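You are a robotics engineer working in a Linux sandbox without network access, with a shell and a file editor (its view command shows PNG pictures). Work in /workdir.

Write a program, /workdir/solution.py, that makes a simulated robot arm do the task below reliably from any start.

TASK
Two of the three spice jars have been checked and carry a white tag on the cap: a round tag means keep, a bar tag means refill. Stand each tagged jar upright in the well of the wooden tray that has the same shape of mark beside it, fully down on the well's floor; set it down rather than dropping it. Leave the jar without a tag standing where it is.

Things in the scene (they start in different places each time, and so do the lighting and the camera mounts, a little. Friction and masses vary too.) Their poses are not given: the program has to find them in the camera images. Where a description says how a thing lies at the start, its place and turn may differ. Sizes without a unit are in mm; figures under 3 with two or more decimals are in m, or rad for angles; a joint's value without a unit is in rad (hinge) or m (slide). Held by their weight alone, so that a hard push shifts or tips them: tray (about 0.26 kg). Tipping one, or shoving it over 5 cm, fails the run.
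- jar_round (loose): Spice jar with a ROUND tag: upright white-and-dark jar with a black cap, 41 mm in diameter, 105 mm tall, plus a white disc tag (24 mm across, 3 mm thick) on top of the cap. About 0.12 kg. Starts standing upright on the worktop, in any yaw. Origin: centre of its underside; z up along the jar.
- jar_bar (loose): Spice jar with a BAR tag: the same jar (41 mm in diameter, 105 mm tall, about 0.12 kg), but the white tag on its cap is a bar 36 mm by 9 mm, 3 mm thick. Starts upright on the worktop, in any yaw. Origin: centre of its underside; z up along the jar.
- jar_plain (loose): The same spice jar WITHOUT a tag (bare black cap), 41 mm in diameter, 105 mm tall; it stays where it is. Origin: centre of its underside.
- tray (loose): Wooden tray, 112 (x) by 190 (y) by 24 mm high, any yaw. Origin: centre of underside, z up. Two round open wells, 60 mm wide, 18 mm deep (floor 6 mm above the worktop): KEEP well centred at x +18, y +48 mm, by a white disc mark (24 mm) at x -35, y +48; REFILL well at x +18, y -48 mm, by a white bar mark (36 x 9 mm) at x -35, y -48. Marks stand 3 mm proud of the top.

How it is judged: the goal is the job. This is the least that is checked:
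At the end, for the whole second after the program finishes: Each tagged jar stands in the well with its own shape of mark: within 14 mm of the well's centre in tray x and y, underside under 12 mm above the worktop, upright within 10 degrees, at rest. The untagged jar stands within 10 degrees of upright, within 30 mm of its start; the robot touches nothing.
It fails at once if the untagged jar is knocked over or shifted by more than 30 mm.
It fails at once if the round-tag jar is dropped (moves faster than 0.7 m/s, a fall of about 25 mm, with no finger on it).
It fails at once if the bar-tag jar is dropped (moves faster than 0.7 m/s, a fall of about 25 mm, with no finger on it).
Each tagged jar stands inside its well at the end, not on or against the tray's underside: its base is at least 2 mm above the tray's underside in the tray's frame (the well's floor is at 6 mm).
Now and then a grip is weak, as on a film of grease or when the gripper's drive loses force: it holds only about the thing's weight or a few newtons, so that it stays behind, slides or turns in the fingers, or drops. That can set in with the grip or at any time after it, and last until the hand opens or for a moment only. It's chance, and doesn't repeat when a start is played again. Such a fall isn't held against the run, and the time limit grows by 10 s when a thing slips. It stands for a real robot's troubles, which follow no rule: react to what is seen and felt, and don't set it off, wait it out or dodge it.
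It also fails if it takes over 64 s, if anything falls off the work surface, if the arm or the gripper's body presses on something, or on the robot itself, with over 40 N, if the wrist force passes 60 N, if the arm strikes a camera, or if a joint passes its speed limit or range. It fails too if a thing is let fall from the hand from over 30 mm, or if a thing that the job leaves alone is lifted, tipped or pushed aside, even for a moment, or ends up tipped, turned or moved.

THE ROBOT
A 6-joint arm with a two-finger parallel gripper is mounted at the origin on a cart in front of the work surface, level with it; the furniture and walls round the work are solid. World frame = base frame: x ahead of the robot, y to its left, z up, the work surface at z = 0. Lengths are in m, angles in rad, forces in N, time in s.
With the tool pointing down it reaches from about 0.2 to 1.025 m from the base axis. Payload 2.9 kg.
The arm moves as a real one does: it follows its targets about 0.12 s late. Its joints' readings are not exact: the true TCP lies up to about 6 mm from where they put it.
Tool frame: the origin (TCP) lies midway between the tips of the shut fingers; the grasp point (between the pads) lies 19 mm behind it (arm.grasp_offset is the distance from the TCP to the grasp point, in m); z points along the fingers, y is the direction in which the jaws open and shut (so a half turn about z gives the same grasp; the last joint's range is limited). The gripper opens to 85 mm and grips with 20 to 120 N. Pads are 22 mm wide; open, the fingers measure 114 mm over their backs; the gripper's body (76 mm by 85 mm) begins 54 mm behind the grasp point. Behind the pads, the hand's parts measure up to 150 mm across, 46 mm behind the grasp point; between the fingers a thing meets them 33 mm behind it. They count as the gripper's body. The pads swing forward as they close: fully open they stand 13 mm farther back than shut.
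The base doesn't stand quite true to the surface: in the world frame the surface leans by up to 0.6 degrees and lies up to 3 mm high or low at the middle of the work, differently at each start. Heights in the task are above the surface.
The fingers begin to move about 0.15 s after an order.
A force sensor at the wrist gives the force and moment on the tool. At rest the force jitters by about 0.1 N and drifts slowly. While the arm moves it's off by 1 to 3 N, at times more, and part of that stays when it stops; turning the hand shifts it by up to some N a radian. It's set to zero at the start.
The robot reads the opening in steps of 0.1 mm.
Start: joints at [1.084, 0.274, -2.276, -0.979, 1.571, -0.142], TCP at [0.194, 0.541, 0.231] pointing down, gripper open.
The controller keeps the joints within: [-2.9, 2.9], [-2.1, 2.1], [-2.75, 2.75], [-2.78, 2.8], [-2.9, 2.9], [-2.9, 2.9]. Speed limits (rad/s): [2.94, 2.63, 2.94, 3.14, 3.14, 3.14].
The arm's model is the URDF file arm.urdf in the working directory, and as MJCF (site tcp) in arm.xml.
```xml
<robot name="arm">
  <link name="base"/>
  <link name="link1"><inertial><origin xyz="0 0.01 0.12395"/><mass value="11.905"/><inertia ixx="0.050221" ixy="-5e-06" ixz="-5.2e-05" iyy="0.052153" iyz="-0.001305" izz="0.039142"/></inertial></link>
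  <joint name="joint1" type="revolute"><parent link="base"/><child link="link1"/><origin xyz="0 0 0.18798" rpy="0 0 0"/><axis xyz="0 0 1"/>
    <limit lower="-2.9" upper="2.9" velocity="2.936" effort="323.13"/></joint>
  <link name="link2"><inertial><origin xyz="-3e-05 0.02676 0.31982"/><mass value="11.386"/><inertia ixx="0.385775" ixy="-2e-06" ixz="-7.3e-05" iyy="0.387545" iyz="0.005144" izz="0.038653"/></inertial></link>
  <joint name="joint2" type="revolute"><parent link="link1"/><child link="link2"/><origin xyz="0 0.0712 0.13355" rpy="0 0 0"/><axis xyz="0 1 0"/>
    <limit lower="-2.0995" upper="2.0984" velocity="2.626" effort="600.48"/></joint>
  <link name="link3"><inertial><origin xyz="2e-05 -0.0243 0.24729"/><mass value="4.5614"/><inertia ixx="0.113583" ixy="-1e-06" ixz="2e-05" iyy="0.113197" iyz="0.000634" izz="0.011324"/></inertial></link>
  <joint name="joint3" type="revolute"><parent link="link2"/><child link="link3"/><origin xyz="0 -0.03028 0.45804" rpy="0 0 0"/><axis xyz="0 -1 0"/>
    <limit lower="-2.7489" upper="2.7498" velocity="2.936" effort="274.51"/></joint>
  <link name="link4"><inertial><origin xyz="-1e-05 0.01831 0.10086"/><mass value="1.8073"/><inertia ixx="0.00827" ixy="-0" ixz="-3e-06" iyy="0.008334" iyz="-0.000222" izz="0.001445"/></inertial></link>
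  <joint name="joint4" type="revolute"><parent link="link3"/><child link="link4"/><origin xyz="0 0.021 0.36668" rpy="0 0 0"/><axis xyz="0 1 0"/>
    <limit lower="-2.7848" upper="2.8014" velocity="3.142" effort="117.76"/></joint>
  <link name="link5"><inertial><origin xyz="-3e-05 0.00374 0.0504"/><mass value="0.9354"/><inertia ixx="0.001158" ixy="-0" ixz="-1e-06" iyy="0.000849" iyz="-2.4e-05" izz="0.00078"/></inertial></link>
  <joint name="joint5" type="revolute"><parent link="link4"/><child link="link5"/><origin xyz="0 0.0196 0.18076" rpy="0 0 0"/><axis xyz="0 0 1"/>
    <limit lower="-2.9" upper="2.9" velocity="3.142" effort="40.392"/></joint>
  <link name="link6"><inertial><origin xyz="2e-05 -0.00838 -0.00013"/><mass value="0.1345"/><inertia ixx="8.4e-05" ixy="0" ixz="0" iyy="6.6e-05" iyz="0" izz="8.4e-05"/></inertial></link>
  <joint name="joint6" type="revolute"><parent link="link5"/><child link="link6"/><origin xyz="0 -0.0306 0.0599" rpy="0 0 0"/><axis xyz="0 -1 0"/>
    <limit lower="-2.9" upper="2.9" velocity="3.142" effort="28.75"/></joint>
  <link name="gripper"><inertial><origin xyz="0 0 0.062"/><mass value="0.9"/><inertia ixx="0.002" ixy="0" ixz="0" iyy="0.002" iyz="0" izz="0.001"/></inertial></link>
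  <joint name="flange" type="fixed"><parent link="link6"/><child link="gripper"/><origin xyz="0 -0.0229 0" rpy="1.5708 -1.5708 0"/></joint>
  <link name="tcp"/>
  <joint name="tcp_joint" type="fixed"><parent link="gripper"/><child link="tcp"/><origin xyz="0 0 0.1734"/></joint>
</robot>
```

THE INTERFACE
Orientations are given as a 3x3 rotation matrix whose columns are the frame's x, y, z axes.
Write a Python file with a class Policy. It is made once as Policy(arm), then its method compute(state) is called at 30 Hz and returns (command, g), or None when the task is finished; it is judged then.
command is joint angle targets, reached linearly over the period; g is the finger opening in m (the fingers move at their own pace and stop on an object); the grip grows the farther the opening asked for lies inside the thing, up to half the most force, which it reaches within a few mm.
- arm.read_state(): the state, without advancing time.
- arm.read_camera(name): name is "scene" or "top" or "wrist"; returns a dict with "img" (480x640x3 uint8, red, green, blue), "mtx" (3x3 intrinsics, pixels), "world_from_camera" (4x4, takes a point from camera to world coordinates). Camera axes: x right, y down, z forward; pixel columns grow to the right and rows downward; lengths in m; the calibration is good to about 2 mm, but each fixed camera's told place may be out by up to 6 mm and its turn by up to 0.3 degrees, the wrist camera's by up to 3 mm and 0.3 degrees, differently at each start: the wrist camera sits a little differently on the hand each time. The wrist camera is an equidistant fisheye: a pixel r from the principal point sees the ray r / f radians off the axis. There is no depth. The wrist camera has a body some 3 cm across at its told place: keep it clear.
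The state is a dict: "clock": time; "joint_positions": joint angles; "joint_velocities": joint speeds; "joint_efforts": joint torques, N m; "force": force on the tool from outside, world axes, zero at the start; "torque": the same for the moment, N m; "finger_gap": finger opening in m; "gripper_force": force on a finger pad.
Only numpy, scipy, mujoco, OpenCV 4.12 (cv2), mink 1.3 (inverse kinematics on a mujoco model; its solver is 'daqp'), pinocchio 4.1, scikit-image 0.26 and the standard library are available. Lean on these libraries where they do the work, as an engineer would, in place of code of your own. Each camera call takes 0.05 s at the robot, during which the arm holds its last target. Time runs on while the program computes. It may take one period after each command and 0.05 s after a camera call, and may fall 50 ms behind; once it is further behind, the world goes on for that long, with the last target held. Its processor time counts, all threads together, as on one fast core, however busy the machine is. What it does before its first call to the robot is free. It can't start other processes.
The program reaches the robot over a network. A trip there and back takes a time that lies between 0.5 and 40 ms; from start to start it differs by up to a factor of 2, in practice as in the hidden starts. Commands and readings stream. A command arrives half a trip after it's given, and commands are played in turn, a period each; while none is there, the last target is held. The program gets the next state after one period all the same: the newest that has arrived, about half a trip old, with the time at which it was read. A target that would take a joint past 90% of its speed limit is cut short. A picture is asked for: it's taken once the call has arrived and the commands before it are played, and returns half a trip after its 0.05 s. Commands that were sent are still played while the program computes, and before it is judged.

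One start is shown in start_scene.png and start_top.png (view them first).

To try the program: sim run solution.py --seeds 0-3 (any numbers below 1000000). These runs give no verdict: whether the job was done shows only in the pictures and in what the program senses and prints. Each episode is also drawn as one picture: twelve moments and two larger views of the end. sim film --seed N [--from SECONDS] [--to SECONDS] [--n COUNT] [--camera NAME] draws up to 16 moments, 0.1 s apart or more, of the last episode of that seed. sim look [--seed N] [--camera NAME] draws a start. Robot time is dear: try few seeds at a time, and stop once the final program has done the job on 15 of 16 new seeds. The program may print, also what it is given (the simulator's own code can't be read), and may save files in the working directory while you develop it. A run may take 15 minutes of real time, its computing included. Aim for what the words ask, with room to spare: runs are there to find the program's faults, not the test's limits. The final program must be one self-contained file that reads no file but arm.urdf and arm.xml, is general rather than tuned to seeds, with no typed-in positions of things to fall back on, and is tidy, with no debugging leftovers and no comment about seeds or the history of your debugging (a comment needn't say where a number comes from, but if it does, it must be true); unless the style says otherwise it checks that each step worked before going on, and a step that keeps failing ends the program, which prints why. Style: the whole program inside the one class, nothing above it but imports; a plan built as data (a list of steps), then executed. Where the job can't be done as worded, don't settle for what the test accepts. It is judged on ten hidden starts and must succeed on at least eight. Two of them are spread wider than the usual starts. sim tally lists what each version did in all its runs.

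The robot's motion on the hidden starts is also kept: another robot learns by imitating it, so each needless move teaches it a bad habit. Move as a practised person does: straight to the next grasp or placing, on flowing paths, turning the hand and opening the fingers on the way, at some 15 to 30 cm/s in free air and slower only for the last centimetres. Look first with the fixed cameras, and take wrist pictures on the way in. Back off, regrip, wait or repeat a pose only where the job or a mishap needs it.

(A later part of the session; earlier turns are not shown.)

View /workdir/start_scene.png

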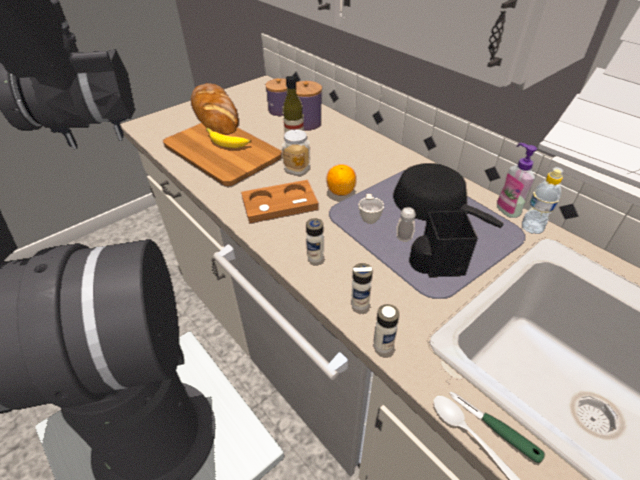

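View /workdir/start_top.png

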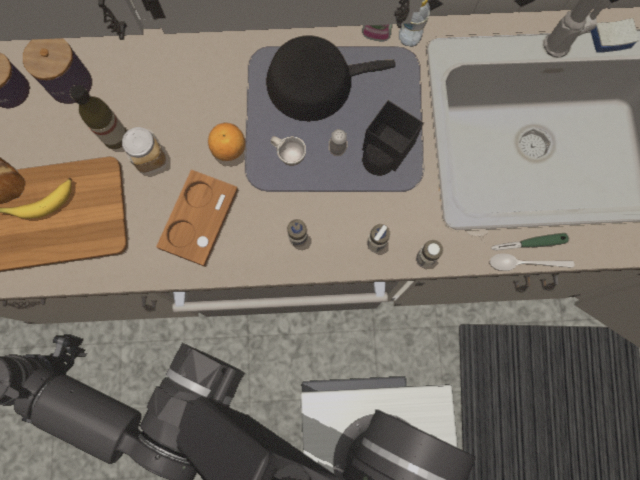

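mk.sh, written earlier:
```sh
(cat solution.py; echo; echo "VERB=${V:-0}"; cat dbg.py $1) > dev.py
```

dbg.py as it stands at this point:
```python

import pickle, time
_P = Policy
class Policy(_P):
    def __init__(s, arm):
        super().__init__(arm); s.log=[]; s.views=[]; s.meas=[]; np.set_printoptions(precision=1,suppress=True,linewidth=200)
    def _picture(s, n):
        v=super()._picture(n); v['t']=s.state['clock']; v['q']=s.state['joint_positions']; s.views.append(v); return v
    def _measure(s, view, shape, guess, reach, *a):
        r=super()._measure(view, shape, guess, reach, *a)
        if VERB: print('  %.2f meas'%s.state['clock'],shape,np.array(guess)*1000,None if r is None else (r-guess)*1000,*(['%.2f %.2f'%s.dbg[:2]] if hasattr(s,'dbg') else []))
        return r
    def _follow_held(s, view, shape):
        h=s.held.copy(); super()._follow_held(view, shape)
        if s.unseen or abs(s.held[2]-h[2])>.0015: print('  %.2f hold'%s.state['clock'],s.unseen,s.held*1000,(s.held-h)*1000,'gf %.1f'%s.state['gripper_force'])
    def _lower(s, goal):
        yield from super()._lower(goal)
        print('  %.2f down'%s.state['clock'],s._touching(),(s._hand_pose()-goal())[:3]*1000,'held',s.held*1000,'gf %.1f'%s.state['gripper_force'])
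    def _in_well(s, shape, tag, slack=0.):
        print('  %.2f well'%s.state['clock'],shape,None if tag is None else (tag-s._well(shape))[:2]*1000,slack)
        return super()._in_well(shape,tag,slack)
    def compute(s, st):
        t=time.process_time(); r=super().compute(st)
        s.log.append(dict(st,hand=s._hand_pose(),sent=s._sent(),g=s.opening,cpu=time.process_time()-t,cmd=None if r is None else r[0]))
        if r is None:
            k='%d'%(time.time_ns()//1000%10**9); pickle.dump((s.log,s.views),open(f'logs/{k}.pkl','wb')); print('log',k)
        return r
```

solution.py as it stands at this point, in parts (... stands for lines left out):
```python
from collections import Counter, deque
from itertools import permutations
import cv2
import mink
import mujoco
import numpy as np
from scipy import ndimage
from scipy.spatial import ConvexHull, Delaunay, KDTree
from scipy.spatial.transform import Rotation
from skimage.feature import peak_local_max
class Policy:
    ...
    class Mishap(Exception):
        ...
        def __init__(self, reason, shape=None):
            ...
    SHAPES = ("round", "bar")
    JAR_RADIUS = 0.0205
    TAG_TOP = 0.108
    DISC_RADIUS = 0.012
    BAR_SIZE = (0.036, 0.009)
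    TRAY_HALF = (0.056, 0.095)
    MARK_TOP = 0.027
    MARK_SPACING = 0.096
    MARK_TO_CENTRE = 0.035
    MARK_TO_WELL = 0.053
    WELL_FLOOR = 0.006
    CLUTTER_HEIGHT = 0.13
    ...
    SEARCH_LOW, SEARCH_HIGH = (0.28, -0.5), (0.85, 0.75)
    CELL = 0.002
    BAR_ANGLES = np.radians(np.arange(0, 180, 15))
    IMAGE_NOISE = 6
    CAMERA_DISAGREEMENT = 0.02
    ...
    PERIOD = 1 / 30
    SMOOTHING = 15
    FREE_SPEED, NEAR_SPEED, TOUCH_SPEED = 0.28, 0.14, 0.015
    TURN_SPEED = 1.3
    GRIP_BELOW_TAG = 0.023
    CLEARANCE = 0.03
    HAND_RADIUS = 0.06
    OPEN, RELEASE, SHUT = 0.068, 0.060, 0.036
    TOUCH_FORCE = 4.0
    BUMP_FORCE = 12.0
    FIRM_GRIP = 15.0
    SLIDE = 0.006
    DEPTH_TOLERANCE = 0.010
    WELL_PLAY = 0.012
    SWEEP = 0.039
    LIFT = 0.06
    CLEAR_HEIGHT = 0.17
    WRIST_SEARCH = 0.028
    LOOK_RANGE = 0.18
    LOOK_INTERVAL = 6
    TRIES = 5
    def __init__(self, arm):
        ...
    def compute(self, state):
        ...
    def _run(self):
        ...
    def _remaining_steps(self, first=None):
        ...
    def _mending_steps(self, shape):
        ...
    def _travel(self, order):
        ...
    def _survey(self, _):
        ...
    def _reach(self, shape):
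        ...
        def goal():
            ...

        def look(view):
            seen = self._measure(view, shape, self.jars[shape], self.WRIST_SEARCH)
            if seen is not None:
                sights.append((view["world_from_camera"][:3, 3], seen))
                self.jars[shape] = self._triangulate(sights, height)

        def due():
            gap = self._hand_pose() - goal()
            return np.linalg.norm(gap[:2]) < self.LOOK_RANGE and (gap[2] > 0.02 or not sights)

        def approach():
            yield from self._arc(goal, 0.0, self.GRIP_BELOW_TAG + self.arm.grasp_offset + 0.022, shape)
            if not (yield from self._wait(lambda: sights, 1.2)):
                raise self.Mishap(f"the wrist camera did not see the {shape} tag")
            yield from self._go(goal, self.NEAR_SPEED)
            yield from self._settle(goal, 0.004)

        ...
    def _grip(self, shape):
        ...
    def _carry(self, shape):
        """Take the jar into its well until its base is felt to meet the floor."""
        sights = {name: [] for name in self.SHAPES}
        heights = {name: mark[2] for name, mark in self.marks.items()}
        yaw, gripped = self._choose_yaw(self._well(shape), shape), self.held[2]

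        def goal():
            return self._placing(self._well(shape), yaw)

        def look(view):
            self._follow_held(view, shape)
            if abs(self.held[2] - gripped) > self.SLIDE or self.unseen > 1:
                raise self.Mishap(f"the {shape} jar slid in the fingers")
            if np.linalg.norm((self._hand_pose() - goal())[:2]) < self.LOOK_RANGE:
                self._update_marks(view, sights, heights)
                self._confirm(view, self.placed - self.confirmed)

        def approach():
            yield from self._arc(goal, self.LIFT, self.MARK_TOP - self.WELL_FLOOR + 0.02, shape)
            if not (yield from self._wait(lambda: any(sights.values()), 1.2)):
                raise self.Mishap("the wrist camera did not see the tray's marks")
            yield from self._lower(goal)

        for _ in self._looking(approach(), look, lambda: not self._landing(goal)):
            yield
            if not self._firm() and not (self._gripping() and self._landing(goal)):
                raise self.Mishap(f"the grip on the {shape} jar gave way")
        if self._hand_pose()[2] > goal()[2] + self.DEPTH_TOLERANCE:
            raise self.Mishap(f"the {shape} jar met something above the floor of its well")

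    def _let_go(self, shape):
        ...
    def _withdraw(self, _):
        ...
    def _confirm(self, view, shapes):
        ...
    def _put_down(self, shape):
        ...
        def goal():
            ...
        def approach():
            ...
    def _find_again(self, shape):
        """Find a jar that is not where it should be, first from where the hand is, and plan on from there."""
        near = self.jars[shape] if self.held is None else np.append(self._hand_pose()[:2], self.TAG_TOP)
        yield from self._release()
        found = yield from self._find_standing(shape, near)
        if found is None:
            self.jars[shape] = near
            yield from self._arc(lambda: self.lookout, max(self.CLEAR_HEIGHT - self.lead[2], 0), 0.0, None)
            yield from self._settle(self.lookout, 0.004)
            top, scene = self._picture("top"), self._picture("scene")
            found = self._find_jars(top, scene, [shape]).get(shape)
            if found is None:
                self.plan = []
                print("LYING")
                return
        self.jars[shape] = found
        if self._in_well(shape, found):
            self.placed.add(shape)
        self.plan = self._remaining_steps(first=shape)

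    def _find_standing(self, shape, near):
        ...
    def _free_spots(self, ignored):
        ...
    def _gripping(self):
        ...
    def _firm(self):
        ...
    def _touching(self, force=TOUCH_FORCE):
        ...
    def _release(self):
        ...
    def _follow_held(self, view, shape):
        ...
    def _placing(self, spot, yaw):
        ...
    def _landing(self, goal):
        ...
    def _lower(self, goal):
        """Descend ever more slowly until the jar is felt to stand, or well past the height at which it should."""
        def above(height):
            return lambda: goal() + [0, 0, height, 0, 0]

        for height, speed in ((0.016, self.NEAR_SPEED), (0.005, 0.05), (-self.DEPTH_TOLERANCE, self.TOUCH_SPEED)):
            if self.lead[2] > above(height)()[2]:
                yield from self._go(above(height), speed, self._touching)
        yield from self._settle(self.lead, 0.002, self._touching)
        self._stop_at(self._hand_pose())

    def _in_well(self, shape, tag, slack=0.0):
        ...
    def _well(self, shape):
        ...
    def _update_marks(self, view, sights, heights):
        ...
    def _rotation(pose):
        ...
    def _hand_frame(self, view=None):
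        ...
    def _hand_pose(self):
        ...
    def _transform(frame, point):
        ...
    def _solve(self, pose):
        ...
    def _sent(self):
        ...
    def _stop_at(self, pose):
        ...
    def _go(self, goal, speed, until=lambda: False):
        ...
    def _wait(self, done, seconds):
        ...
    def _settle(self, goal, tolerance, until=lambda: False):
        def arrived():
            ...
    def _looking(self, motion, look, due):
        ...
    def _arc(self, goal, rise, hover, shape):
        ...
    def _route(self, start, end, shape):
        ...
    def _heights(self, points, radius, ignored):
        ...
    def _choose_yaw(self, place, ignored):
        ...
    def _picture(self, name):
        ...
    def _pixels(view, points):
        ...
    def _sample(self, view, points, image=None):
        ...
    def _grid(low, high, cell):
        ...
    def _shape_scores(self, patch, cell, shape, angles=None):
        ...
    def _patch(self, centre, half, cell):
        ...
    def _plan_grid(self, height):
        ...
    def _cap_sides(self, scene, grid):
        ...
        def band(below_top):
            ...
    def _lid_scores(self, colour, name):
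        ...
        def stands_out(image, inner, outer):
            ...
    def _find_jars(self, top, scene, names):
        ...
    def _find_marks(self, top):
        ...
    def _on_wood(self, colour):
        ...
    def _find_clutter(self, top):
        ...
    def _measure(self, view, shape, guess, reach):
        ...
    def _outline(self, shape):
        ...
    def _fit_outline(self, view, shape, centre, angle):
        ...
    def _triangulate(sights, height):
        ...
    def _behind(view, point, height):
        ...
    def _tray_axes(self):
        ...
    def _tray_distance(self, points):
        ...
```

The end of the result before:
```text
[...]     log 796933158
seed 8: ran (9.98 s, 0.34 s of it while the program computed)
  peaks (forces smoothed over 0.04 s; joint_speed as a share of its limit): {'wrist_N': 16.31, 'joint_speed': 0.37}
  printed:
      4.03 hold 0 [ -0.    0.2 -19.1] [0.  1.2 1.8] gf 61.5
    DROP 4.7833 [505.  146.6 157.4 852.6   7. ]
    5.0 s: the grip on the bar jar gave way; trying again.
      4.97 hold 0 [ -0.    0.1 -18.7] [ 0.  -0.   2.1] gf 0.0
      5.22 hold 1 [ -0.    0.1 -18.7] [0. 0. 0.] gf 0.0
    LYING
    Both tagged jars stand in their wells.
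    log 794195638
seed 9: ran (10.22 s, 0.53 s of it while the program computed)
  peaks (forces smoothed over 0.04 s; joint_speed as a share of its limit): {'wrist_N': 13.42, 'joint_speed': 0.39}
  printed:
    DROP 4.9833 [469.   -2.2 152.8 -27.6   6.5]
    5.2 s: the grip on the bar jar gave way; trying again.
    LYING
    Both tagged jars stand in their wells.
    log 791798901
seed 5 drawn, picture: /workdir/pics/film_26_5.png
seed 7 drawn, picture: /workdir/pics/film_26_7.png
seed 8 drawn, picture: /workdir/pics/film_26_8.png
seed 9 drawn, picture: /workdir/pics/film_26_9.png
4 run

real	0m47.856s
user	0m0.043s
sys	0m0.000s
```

```bash
cd /workdir; python - <<'E'
import pickle,cv2,numpy as np
R=[]
for k in '781556566 796933158 794195638 791798901'.split():
    log,V=pickle.load(open(f'logs/{k}.pkl','rb'))
    R.append(np.hstack([V[-6]['img'],V[-3]['img'],cv2.resize(V[-2]['img'][80:350,120:480],(640,480),interpolation=cv2.INTER_CUBIC),cv2.resize(V[-1]['img'][130:400,160:520],(640,480),interpolation=cv2.INTER_CUBIC)]))
cv2.imwrite('pics/c.png',np.vstack(R)[...,::-1])
E
python lv.py 796933158 3.2 5.9 | awk 'NR<25||NR%3==0'
```

View /workdir/pics/c.png

```text
3.225 [443.5 203.1  87.7] [443.8 204.8  85.9] v0.017 [-0.  -0.6  0. ] 47.4 0.0 [-1.1  0.9 -0.2]
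3.258 [443.9 203.4  87.9] [443.8 204.8  85.9] v0.013 [ 0.1 -0.5 -0.3] 42.4 0.0 [3.3 0.5 0. ]
3.292 [444.4 203.8  88.1] [443.8 204.8  86. ] v0.014 [-0.9 -1.9 12.8] 39.4 58.7 [-15.5  32.    0.5]
3.325 [444.7 204.1  88.1] [443.8 204.8  86.2] v0.007 [-0.5 -2.1 10.8] 39.4 60.4 [-31.8  14.5   0.3]
3.358 [444.8 204.2  88.1] [443.8 204.8  86.8] v0.006 [-1.7 -3.  18.6] 39.4 61.4 [-41.6  42.4  -0. ]
3.392 [444.9 204.3  88.1] [443.8 204.8  88.1] v0.002 [-1.6 -2.7 16.3] 39.4 61.2 [-34.   38.9   0.3]
3.425 [444.9 204.3  88.1] [443.8 204.8  90.2] v0.001 [-1.  -3.  15.9] 39.4 61.2 [-43.2  26.5   0. ]
3.458 [444.8 204.4  88. ] [443.8 204.8  97.7] v0.003 [ 0.5 -0.4  0.1] 39.4 60.7 [ 0.9 -5.3 -0.7]
3.492 [444.8 204.4  88. ] [444.3 205.4 109.3] v0.006 [ 0.6 -0.8  5.6] 39.4 61.1 [-2.6 -9.9 -1.1]
3.583 [442.6 203.8  88.2] [444.3 205.4 109.3] v0.052 [-0.5  0.2 -2.1] 40.5 6.9 [-1.7  3.3  0.1]
3.667 [442.4 204.   95.6] [444.3 205.4 109.2] v0.134 [-0.6 -0.3 -2.6] 40.5 5.3 [-3.3  3.4 -0.6]
3.700 [443.3 204.4 100.4] [444.3 205.4 109. ] v0.158 [ 0.5 -0.9 -1.1] 40.5 4.2 [-4.1  2.1  0.3]
3.733 [444.7 205.  105.2] [444.2 205.3 108.7] v0.141 [-0.4 -0.4  0.2] 40.5 3.0 [-3.7  0.1 -0.3]
3.767 [445.9 205.5 109. ] [444.2 205.3 108.1] v0.095 [0.1 0.1 1. ] 40.4 2.8 [ 1.6  1.4 -1.4]
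3.800 [446.6 205.7 111.1] [444.1 205.2 106.4] v0.042 [ 0.2 -0.4  0.8] 40.2 4.0 [-2.9  0.3 -0.3]
3.833 [446.8 205.9 111.8] [444.  205.1 104. ] v0.002 [ 0.  -0.6  0.3] 40.1 5.4 [-0.9  0.6 -0.2]
3.917 [446.3 205.8 110.9] [443.9 205.1 102.7] v0.028 [ 0.  -1.   1.2] 40.0 6.9 [-3.  -3.4  0.2]
3.950 [446.  205.6 109.9] [443.9 205.1 101.6] v0.038 [-0.  -1.3  0.9] 40.0 7.9 [-3.7 -2.4 -0.3]
3.983 [445.8 205.6 108.8] [443.8 205.  100.6] v0.033 [ 0.6 -0.9  0.9] 40.0 8.9 [-5.3 -1.9 -0.4]
4.017 [445.8 205.6 107.5] [443.8 205.  100.1] v0.040 [ 0.6 -0.5  1.2] 40.0 9.9 [-4.6 -2.2 -0.2]
4.050 [445.8 205.6 106.1] [443.8 205.   99.9] v0.053 [0.9 0.  0.9] 40.1 9.9 [-4.8 -3.4  0. ]
4.083 [445.4 205.5 104.1] [443.8 205.1 100.2] v0.062 [ 0.  -0.4  0.4] 40.3 6.7 [-5.  -4.3  0.2]
4.117 [445.  205.4 102.2] [443.8 205.1 100.8] v0.060 [-0.5 -1.8  0.3] 40.4 6.3 [-4.6 -3.8 -0.2]
4.150 [444.4 205.2 100.4] [443.7 205.1 101.8] v0.050 [-0.6 -1.5  0.4] 40.4 6.5 [-4.7 -3.6  0.3]
4.250 [443.7 205.   98.6] [443.7 205.2 105.8] v0.001 [-0.  -0.9  0.3] 40.4 6.2 [-4.4 -1.9 -0.4]
4.350 [443.6 205.   99.8] [443.6 205.3 108.8] v0.026 [-0.1 -0.6 -0.9] 40.4 5.8 [-2.  -0.7  0.4]
4.450 [443.8 205.1 104.7] [443.6 205.4 109.5] v0.063 [ 0.7  0.  -1. ] 40.4 4.2 [-2.7 -0.6 -0.3]
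4.550 [444.5 205.5 109.7] [443.6 205.4 108.4] v0.031 [ 0.1 -0.3  0. ] 40.2 5.4 [-2.6  1.3 -0.3]
4.650 [444.5 205.7 110.6] [443.6 205.4 106.9] v0.001 [-0.1 -0.4  0.2] 40.1 6.2 [-3.5  0.4 -0.2]
4.750 [444.5 205.7 110.5] [443.6 205.4 105.4] v0.012 [ 0.1 -0.4  0.8] 40.1 6.4 [-5.7 -2.4  0.1]
4.850 [444.5 205.8 109.2] [443.6 205.4 103.9] v0.022 [-0.  -0.5  0.9] 40.1 7.5 [-4.8 -1.9 -0.3]
4.950 [444.  205.6 106.2] [443.6 205.4 102.4] v0.033 [ 0.4 -0.9  1.1] 40.1 9.7 [-6.6 -4.9 -0.3]
5.050 [443.5 205.5 103.4] [443.6 205.4 100.9] v0.024 [ 0.1 -0.5  0.6] 40.4 6.2 [-5.  -3.4  0.3]
5.150 [443.2 205.4 101.4] [443.6 205.4  99.4] v0.016 [ 0.3 -1.   0.7] 40.4 6.2 [-4.3 -2.1  0.3]
5.250 [443.2 205.4 100. ] [443.6 205.4  98. ] v0.015 [ 0.3 -0.9  1. ] 40.4 6.2 [-5.3 -1.  -0.2]
5.350 [443.  205.3  98.5] [443.6 205.4  97. ] v0.015 [ 0.1 -1.1  0.5] 40.4 6.2 [-4.6 -2.   0.4]
5.450 [442.9 205.3  97.1] [443.  205.3  98. ] v0.014 [ 0.4 -0.4  0.7] 40.5 6.2 [-3.4 -3.7 -0.4]
5.550 [442.8 205.3  96.9] [443.  205.3  98. ] v0.000 [-0.  -0.3  0.2] 41.7 0.0 [-1.   0.5  0.1]
5.700 [442.8 205.3  96.9] [443.  205.3  98. ] v0.000 [ 0.1 -0.3 -0. ] 59.8 0.0 [-0.2  0.3  0.1]
5.850 [442.7 205.3  96.9] [443.  205.3  98.2] v0.000 [-0.  -0.3  0.1] 60.1 0.0 [-0.1  0.4 -0.5]
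```

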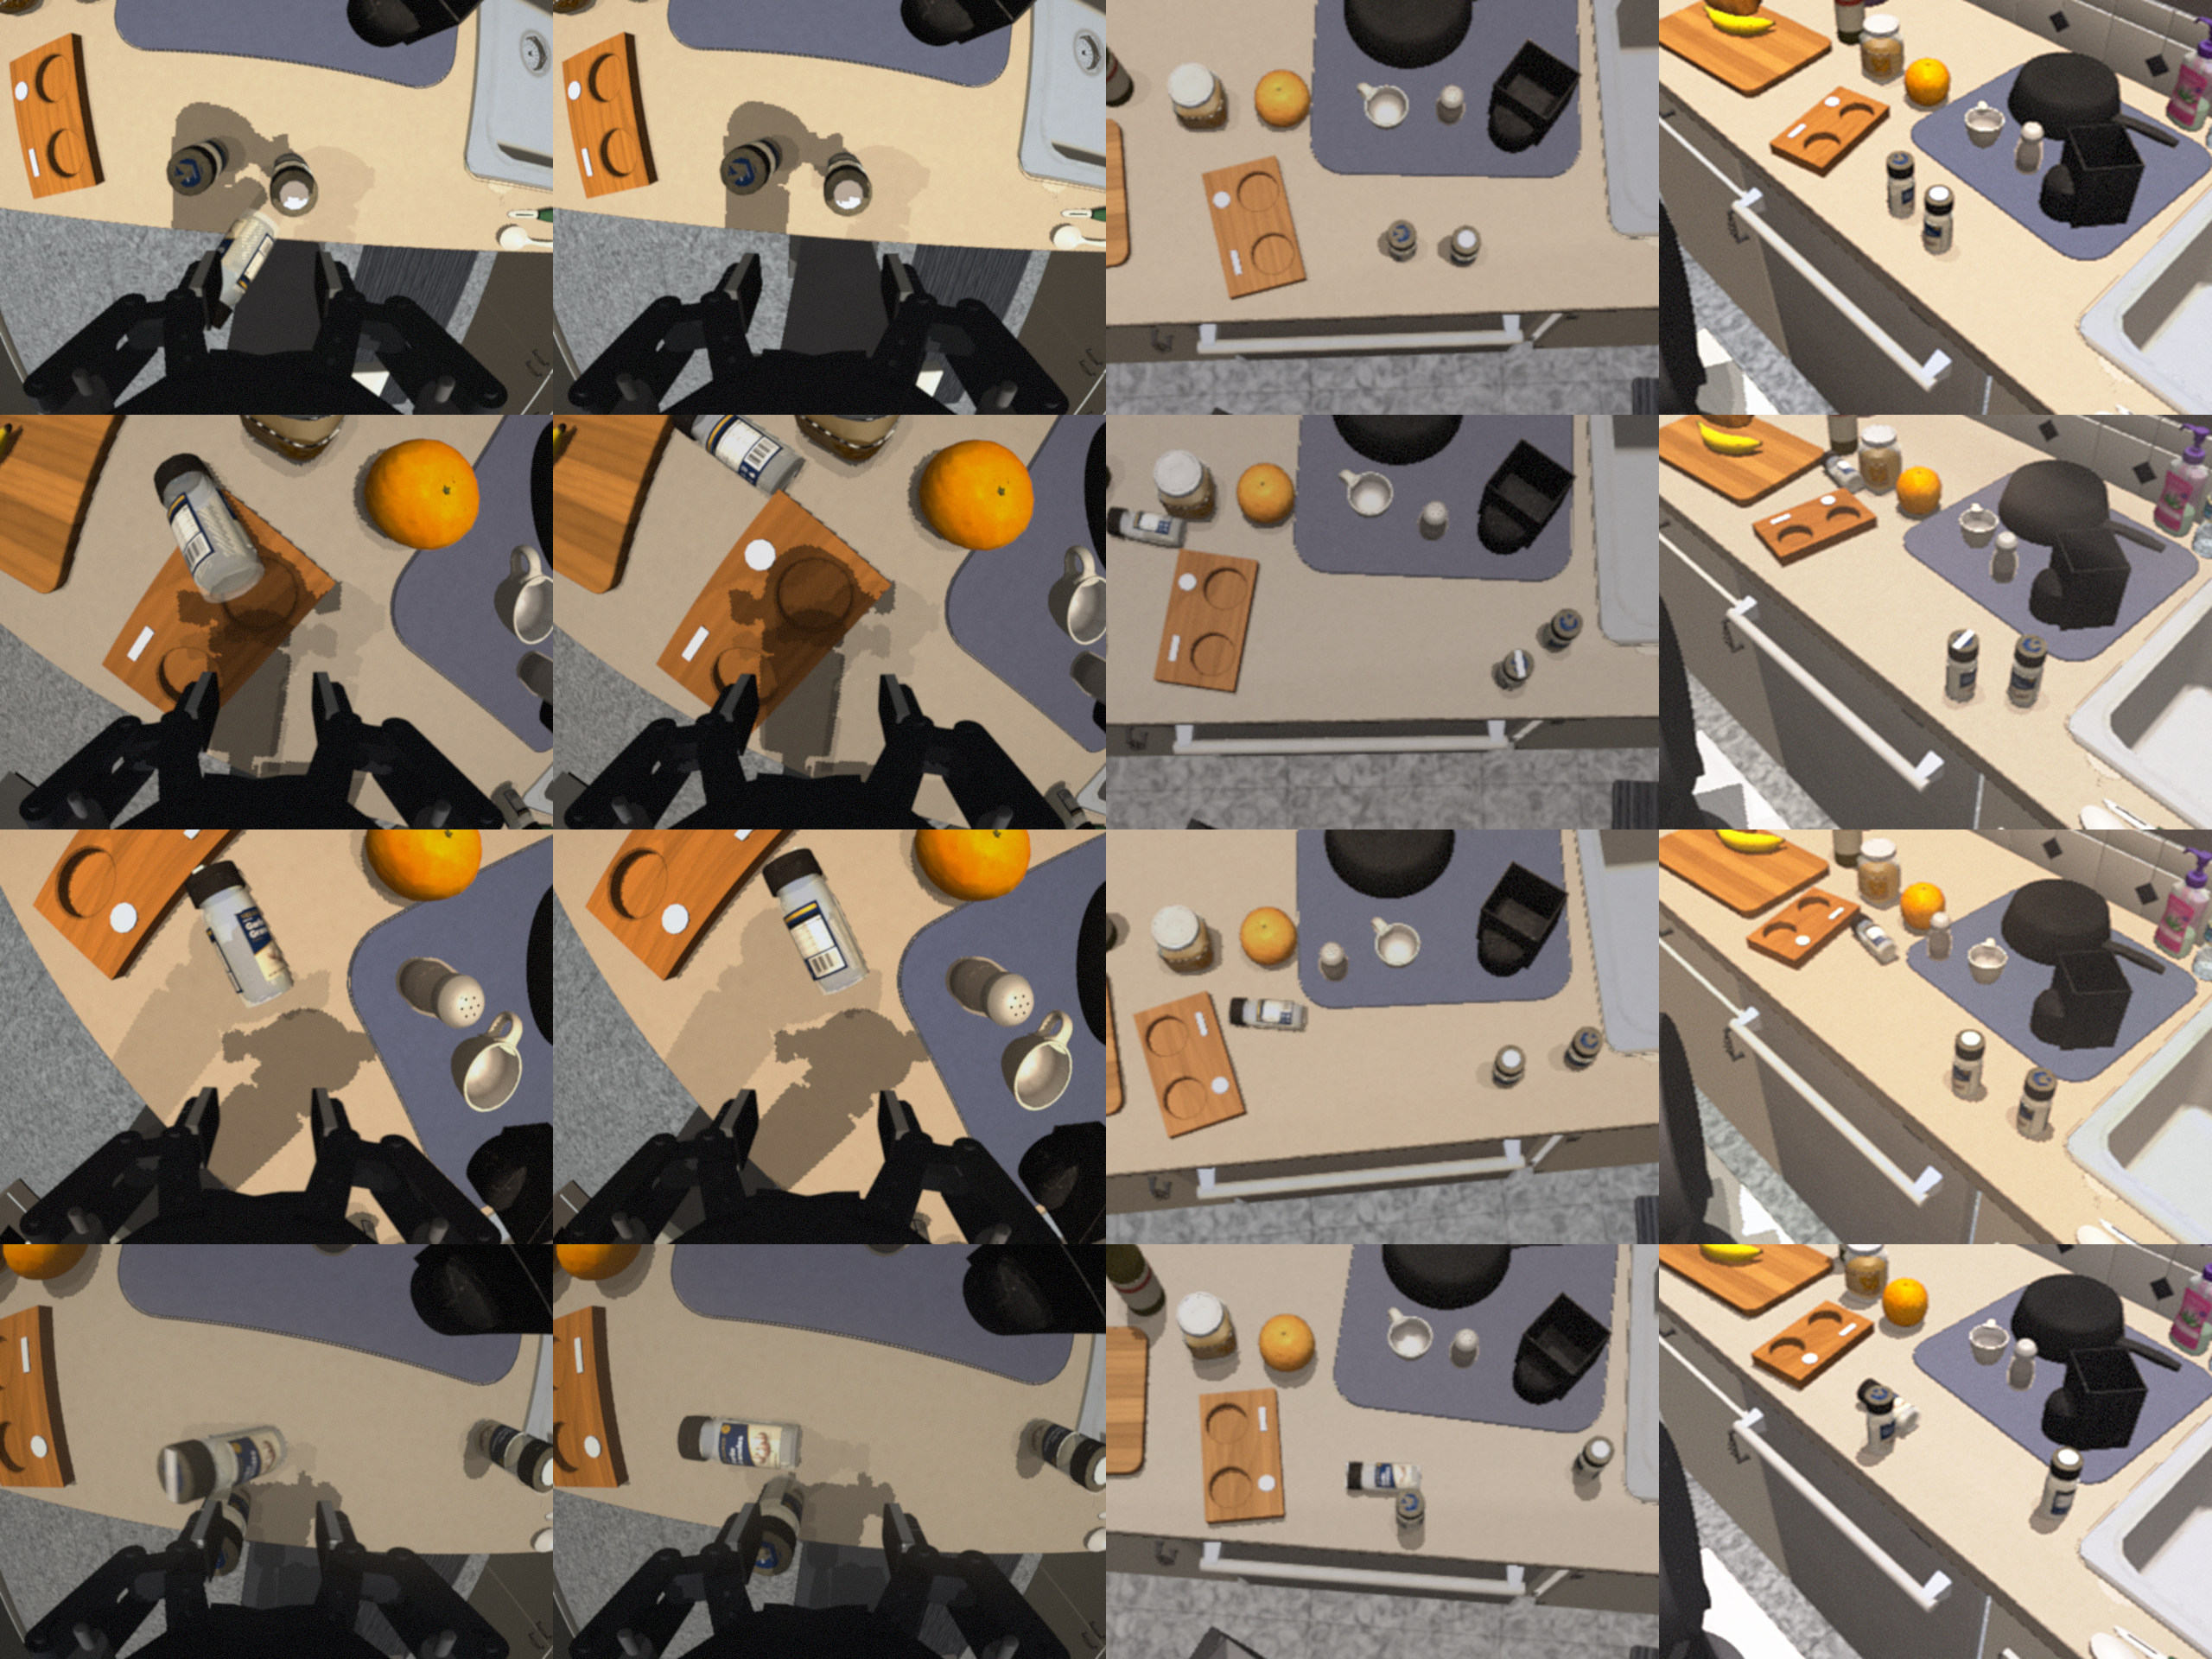

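```bash
cd /workdir; python - <<'E'
s=open('solution.py').read()
s=s.replace('''        def above(height):
            return lambda: goal() + [0, 0, height, 0, 0]

        for height, speed in ((0.016, self.NEAR_SPEED), (0.005, 0.05), (-self.DEPTH_TOLERANCE, self.TOUCH_SPEED)):
            if self.lead[2] > above(height)()[2]:
                yield from self._go(above(height), speed, self._touching)
''','''        def above(height):
            pose = goal()
            pose[2] = min(pose[2] + height, self.lead[2])
            return pose

        for height, speed in ((0.016, self.NEAR_SPEED), (0.005, 0.05), (-self.DEPTH_TOLERANCE, self.TOUCH_SPEED)):
            yield from self._go(lambda: above(height), speed, self._touching)
''')
s=s.replace('''        for _ in self._looking(approach(), look, lambda: not self._landing(goal)):
            yield
            if not self._firm()''','''        def due():
            return np.linalg.norm((self._hand_pose() - start)[:3]) > 0.008 and not self._landing(goal)

        for _ in self._looking(approach(), look, due):
            yield
            if not self._firm()''')
s=s.replace("yaw, gripped = self._choose_yaw(self._well(shape), shape), self.held[2]","yaw, gripped, start = self._choose_yaw(self._well(shape), shape), self.held[2], self._hand_pose()")
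s=s.replace("                self.plan = []\n                print(\"LYING\")\n                return\n","                print(\"LYING\")\n                raise self.Mishap('lying')\n")
open('solution.py','w').write(s)
s=open('dbg.py').read()
s=s.replace("        if r is None:\n","""        gf=st['gripper_force']
        if s.held is not None and len(s.log)>1 and s.log[-2]['gripper_force']>45>gf: print('  %.2f WEAK'%st['clock'],round(gf,1),s._hand_pose()*1000)
        if r is None:
""")
open('dbg.py','w').write(s)
E
python - <<'E'
import pickle
log,V=pickle.load(open('/workdir/logs/559898734.pkl','rb'))
print([(round(l['clock'],2),round(l['hand'][2]*1000),round(l['gripper_force'])) for l in log if 3.4<l['clock']<4.3])
E
sh mk.sh; time sim run dev.py --seeds 10-17 | grep -v drawn
```

```text
[(3.41, 90, 0), (3.44, 90, 2), (3.48, 90, 22), (3.51, 90, 59), (3.54, 90, 61), (3.58, 90, 61), (3.61, 90, 61), (3.64, 90, 61), (3.67, 90, 61), (3.71, 89, 34), (3.74, 89, 27), (3.77, 90, 24), (3.81, 92, 24), (3.84, 95, 23), (3.88, 100, 23), (3.91, 106, 23), (3.94, 112, 23), (4.03, 130, 23), (4.06, 137, 23), (4.09, 142, 23), (4.12, 145, 23), (4.16, 147, 23), (4.19, 148, 23), (4.28, 149, 23)]
seed 10: ran (14.34 s, 0.39 s of it while the program computed)
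  peaks (forces smoothed over 0.04 s; joint_speed as a share of its limit): {'wrist_N': 21.76, 'joint_speed': 0.57}
  printed:
      5.62 down True [ 0.1  0.1 -1.4] held [  0.1   0.2 -22.3] gf 60.9
      5.83 well bar [2.6 0. ] 0.0
      10.75 well bar [0.7 1.3] 0.0
      12.04 down True [-0.1  0.  -1.3] held [ -2.6  -0.7 -22. ] gf 62.2
      12.24 well round [2.2 0.3] 0.0
      12.99 well round [1.5 0. ] 0.0
    Both tagged jars stand in their wells.
    log 863752990
seed 11: stopped at 11.26 s: the force at the wrist passed 60 N (11.26 s, 0.38 s of it while the program computed)
  peaks (forces smoothed over 0.04 s; joint_speed as a share of its limit): {'wrist_N': 72.93, 'joint_speed': 0.5}
  printed:
      4.44 hold 0 [  1.    2.1 -19.3] [0.  3.2 2.2] gf 60.4
      5.01 WEAK 30.9 [ 458.9  100.8  219.9 1094.7    9.7]
    5.1 s: the grip on the round jar gave way; trying again.
      5.09 hold 0 [  1.    2.2 -16.1] [ 0.  -0.   3.1] gf 8.9
      5.34 hold 0 [  1.    2.2 -13.9] [ 0.  -0.   2.3] gf 64.9
      6.45 down True [ 0.4 -0.   0.4] held [  1.    2.2 -13.8] gf 68.0
      6.80 well round [ 1.7 -1.5] 0.0
      9.58 hold 0 [ -0.2   5.8 -26.4] [ 0.   6.5 -2.6] gf 60.1
      9.87 hold 0 [ -0.2   3.  -22.6] [ 0.  -2.9  3.8] gf 60.0
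      10.15 hold 0 [ -0.2   5.5 -25.5] [ 0.   2.5 -2.9] gf 60.1
      10.44 hold 0 [ -0.2   4.  -23.8] [ 0.  -1.5  1.7] gf 60.1
      10.44 well round None 0.0
      10.72 hold 0 [ -0.2   5.6 -25.6] [ 0.   1.6 -1.8] gf 60.1
      10.72 well round None 0.0
      11.01 well round None 0.0
seed 12: ran (17.92 s, 0.3 s of it while the program computed)
  peaks (forces smoothed over 0.04 s; joint_speed as a share of its limit): {'wrist_N': 19.82, 'joint_speed': 0.5}
  printed:
    4.4 s: the grip on the round jar gave way; trying again.
      4.36 WEAK 13.4 [469.7 -54.   88.  -18.6  -2. ]
      5.88 down False [-0.5  0.2 -8.4] held [ -0.6   0.8 -21.1] gf 8.1
      6.22 well round [-127.7 -415.5] 0.0
      10.78 down True [ 0.2 -0.   0.3] held [  0.2   0.9 -22.1] gf 61.7
      10.97 well round [1.5 1.1] 0.0
      14.40 well round None 0.0
      14.68 well round [1.7 1.4] 0.0
      15.65 down True [ 0.1 -0.1  0.1] held [ -1.    0.8 -21. ] gf 62.1
      15.85 well bar [1.6 1.4] 0.0
      16.57 well bar [1.5 1.3] 0.0
    Both tagged jars stand in their wells.
    log 879299617
seed 13: ran (27.95 s, 0.53 s of it while the program computed)
  peaks (forces smoothed over 0.04 s; joint_speed as a share of its limit): {'wrist_N': 19.21, 'joint_speed': 0.57}
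  printed:
      6.81 down True [ 0.2 -0.   0.3] held [ -0.7   2.5 -19.8] gf 62.0
      7.01 well round [ 0.7 -0.2] 0.0
      10.53 WEAK 19.6 [511.2 -53.   83.3 -92.   -4.9]
    10.6 s: the grip on the bar jar gave way; trying again.
      10.56 hold 1 [ -0.5  -0.1 -22.4] [0. 0. 0.] gf 6.3
      10.82 hold 0 [-0.5  5.6 -5. ] [ 0.   5.6 17.4] gf 3.0
      11.43 down False [ -1.4  -0.7 -11. ] held [-0.5  5.6 -5. ] gf 3.4
      11.78 well bar [  37.2 -412.2] 0.0
      13.68 hold 1 [ -0.    0.1 -22.2] [0. 0. 0.] gf 60.4
      13.97 hold 0 [ -0.    2.6 -19.9] [0.  2.4 2.3] gf 60.3
      14.82 well round [ 0.2 -0.7] 0.0
      15.39 hold 1 [ -0.    2.7 -19.8] [0. 0. 0.] gf 60.4
      16.14 down True [ 0.2  0.1 -0.7] held [ -0.    2.7 -19.8] gf 62.2
      16.34 well bar None 0.0
    16.3 s: the bar jar is not standing in its well; trying again.
      18.90 well bar [8.8 8.5] 0.0
      22.16 hold 1 [ -0.6  -0.3 -21.5] [0. 0. 0.] gf 60.4
      22.16 well round [ 0.5 -0.5] 0.0
      22.44 hold 2 [ -0.6  -0.3 -21.5] [0. 0. 0.] gf 60.4
    22.4 s: the bar jar slid in the fingers; trying again.
      22.44 hold 3 [ -0.6  -0.3 -21.5] [0. 0. 0.] gf 60.4
      22.74 hold 4 [ -0.6  -0.3 -21.5] [0. 0. 0.] gf 60.4
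      23.46 down True [-0.4 -0.3  1.4] held [ -0.6  -0.3 -21.5] gf 62.0
      26.23 well bar [8.6 6.4] 0.0
      26.50 well bar [ 9.1 -8.8] 0.0
      26.50 well round None 0.0
      26.50 well bar [8.8 6.1] 0.02
      26.50 well round [7.7 7.9] 0.02
    Both tagged jars stand in their wells.
    log 909011979
seed 14: ran (14.23 s, 0.39 s of it while the program computed)
  peaks (forces smoothed over 0.04 s; joint_speed as a share of its limit): {'wrist_N': 24.64, 'joint_speed': 0.59}
  printed:
      7.68 down True [-0.1 -0.2 -1.6] held [-12.5   1.8 -23.3] gf 61.7
      7.88 well round [1.8 1.7] 0.0
      10.61 well round [0.5 0.8] 0.0
      11.93 down True [-0.1  0.1 -1.4] held [  0.4   2.  -21.2] gf 61.6
      12.13 well bar [1.7 2.2] 0.0
      12.88 well bar [1.  1.8] 0.0
    Both tagged jars stand in their wells.
    log 897173218
seed 15: ran (22.1 s, 0.34 s of it while the program computed)
  peaks (forces smoothed over 0.04 s; joint_speed as a share of its limit): {'wrist_N': 23.35, 'joint_speed': 0.59}
  printed:
      7.40 down True [-0.6  0.1 -3.3] held [ -0.2  -1.5 -21.9] gf 62.2
      7.60 well round [2.2 1.3] 0.0
      12.97 hold 1 [-11.1  -2.4 -26.3] [0. 0. 0.] gf 60.5
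      13.25 hold 2 [-11.1  -2.4 -26.3] [0. 0. 0.] gf 60.5
    13.2 s: the bar jar slid in the fingers; trying again.
      13.25 hold 3 [-11.1  -2.4 -26.3] [0. 0. 0.] gf 60.5
      13.55 hold 4 [-11.1  -2.4 -26.3] [0. 0. 0.] gf 60.5
      13.84 hold 5 [-11.1  -2.4 -26.3] [0. 0. 0.] gf 60.5
      14.12 hold 6 [-11.1  -2.4 -26.3] [0. 0. 0.] gf 60.5
      15.01 down True [ 0.1 -0.1 -4.1] held [-11.1  -2.4 -26.3] gf 62.1
      15.36 well bar [ -27.2 -181. ] 0.0
      17.33 hold 0 [ -0.7  -2.9 -20.2] [ 0.  -2.7  2.1] gf 60.5
      17.62 well round None 0.0
      17.91 well round None 0.0
      18.19 well round None 0.0
      18.48 well round None 0.0
      19.82 down False [-0.2  0.2 -8.3] held [ -0.7  -2.8 -20.2] gf 60.5
      20.02 well bar [7.9 4.9] 0.0
      20.74 well round [ 0.1 -0.3] 0.0
      20.74 well bar [5.1 3.4] 0.0
    Both tagged jars stand in their wells.
    log 959605346
seed 16: ran (15.2 s, 0.37 s of it while the program computed)
  peaks (forces smoothed over 0.04 s; joint_speed as a share of its limit): {'wrist_N': 22.78, 'joint_speed': 0.39}
  printed:
      6.12 down True [-0.2  0.9 -0.9] held [ -0.5   0.5 -19.8] gf 63.1
      6.32 well bar [1.4 2.1] 0.0
      11.43 well bar [1.2 1.7] 0.0
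      12.93 down True [ 0.2  0.3 -0.4] held [ -0.8   0.5 -19.6] gf 62.9
      13.13 well round [1.6 1.3] 0.0
      13.85 well round [1.3 0.9] 0.0
    Both tagged jars stand in their wells.
    log 920451100
seed 17: stopped at 5.53 s: the force at the wrist passed 60 N (5.53 s, 0.46 s of it while the program computed)
  peaks (forces smoothed over 0.04 s; joint_speed as a share of its limit): {'wrist_N': 63.84, 'joint_speed': 0.37}
  printed:
      5.46 down True [ 8.3  7.  32. ] held [ -0.6   0.5 -19.9] gf 69.1
    5.5 s: the round jar met something above the floor of its well; trying again.
8 run

real	2m18.921s
user	0m0.028s
sys	0m0.004s
```

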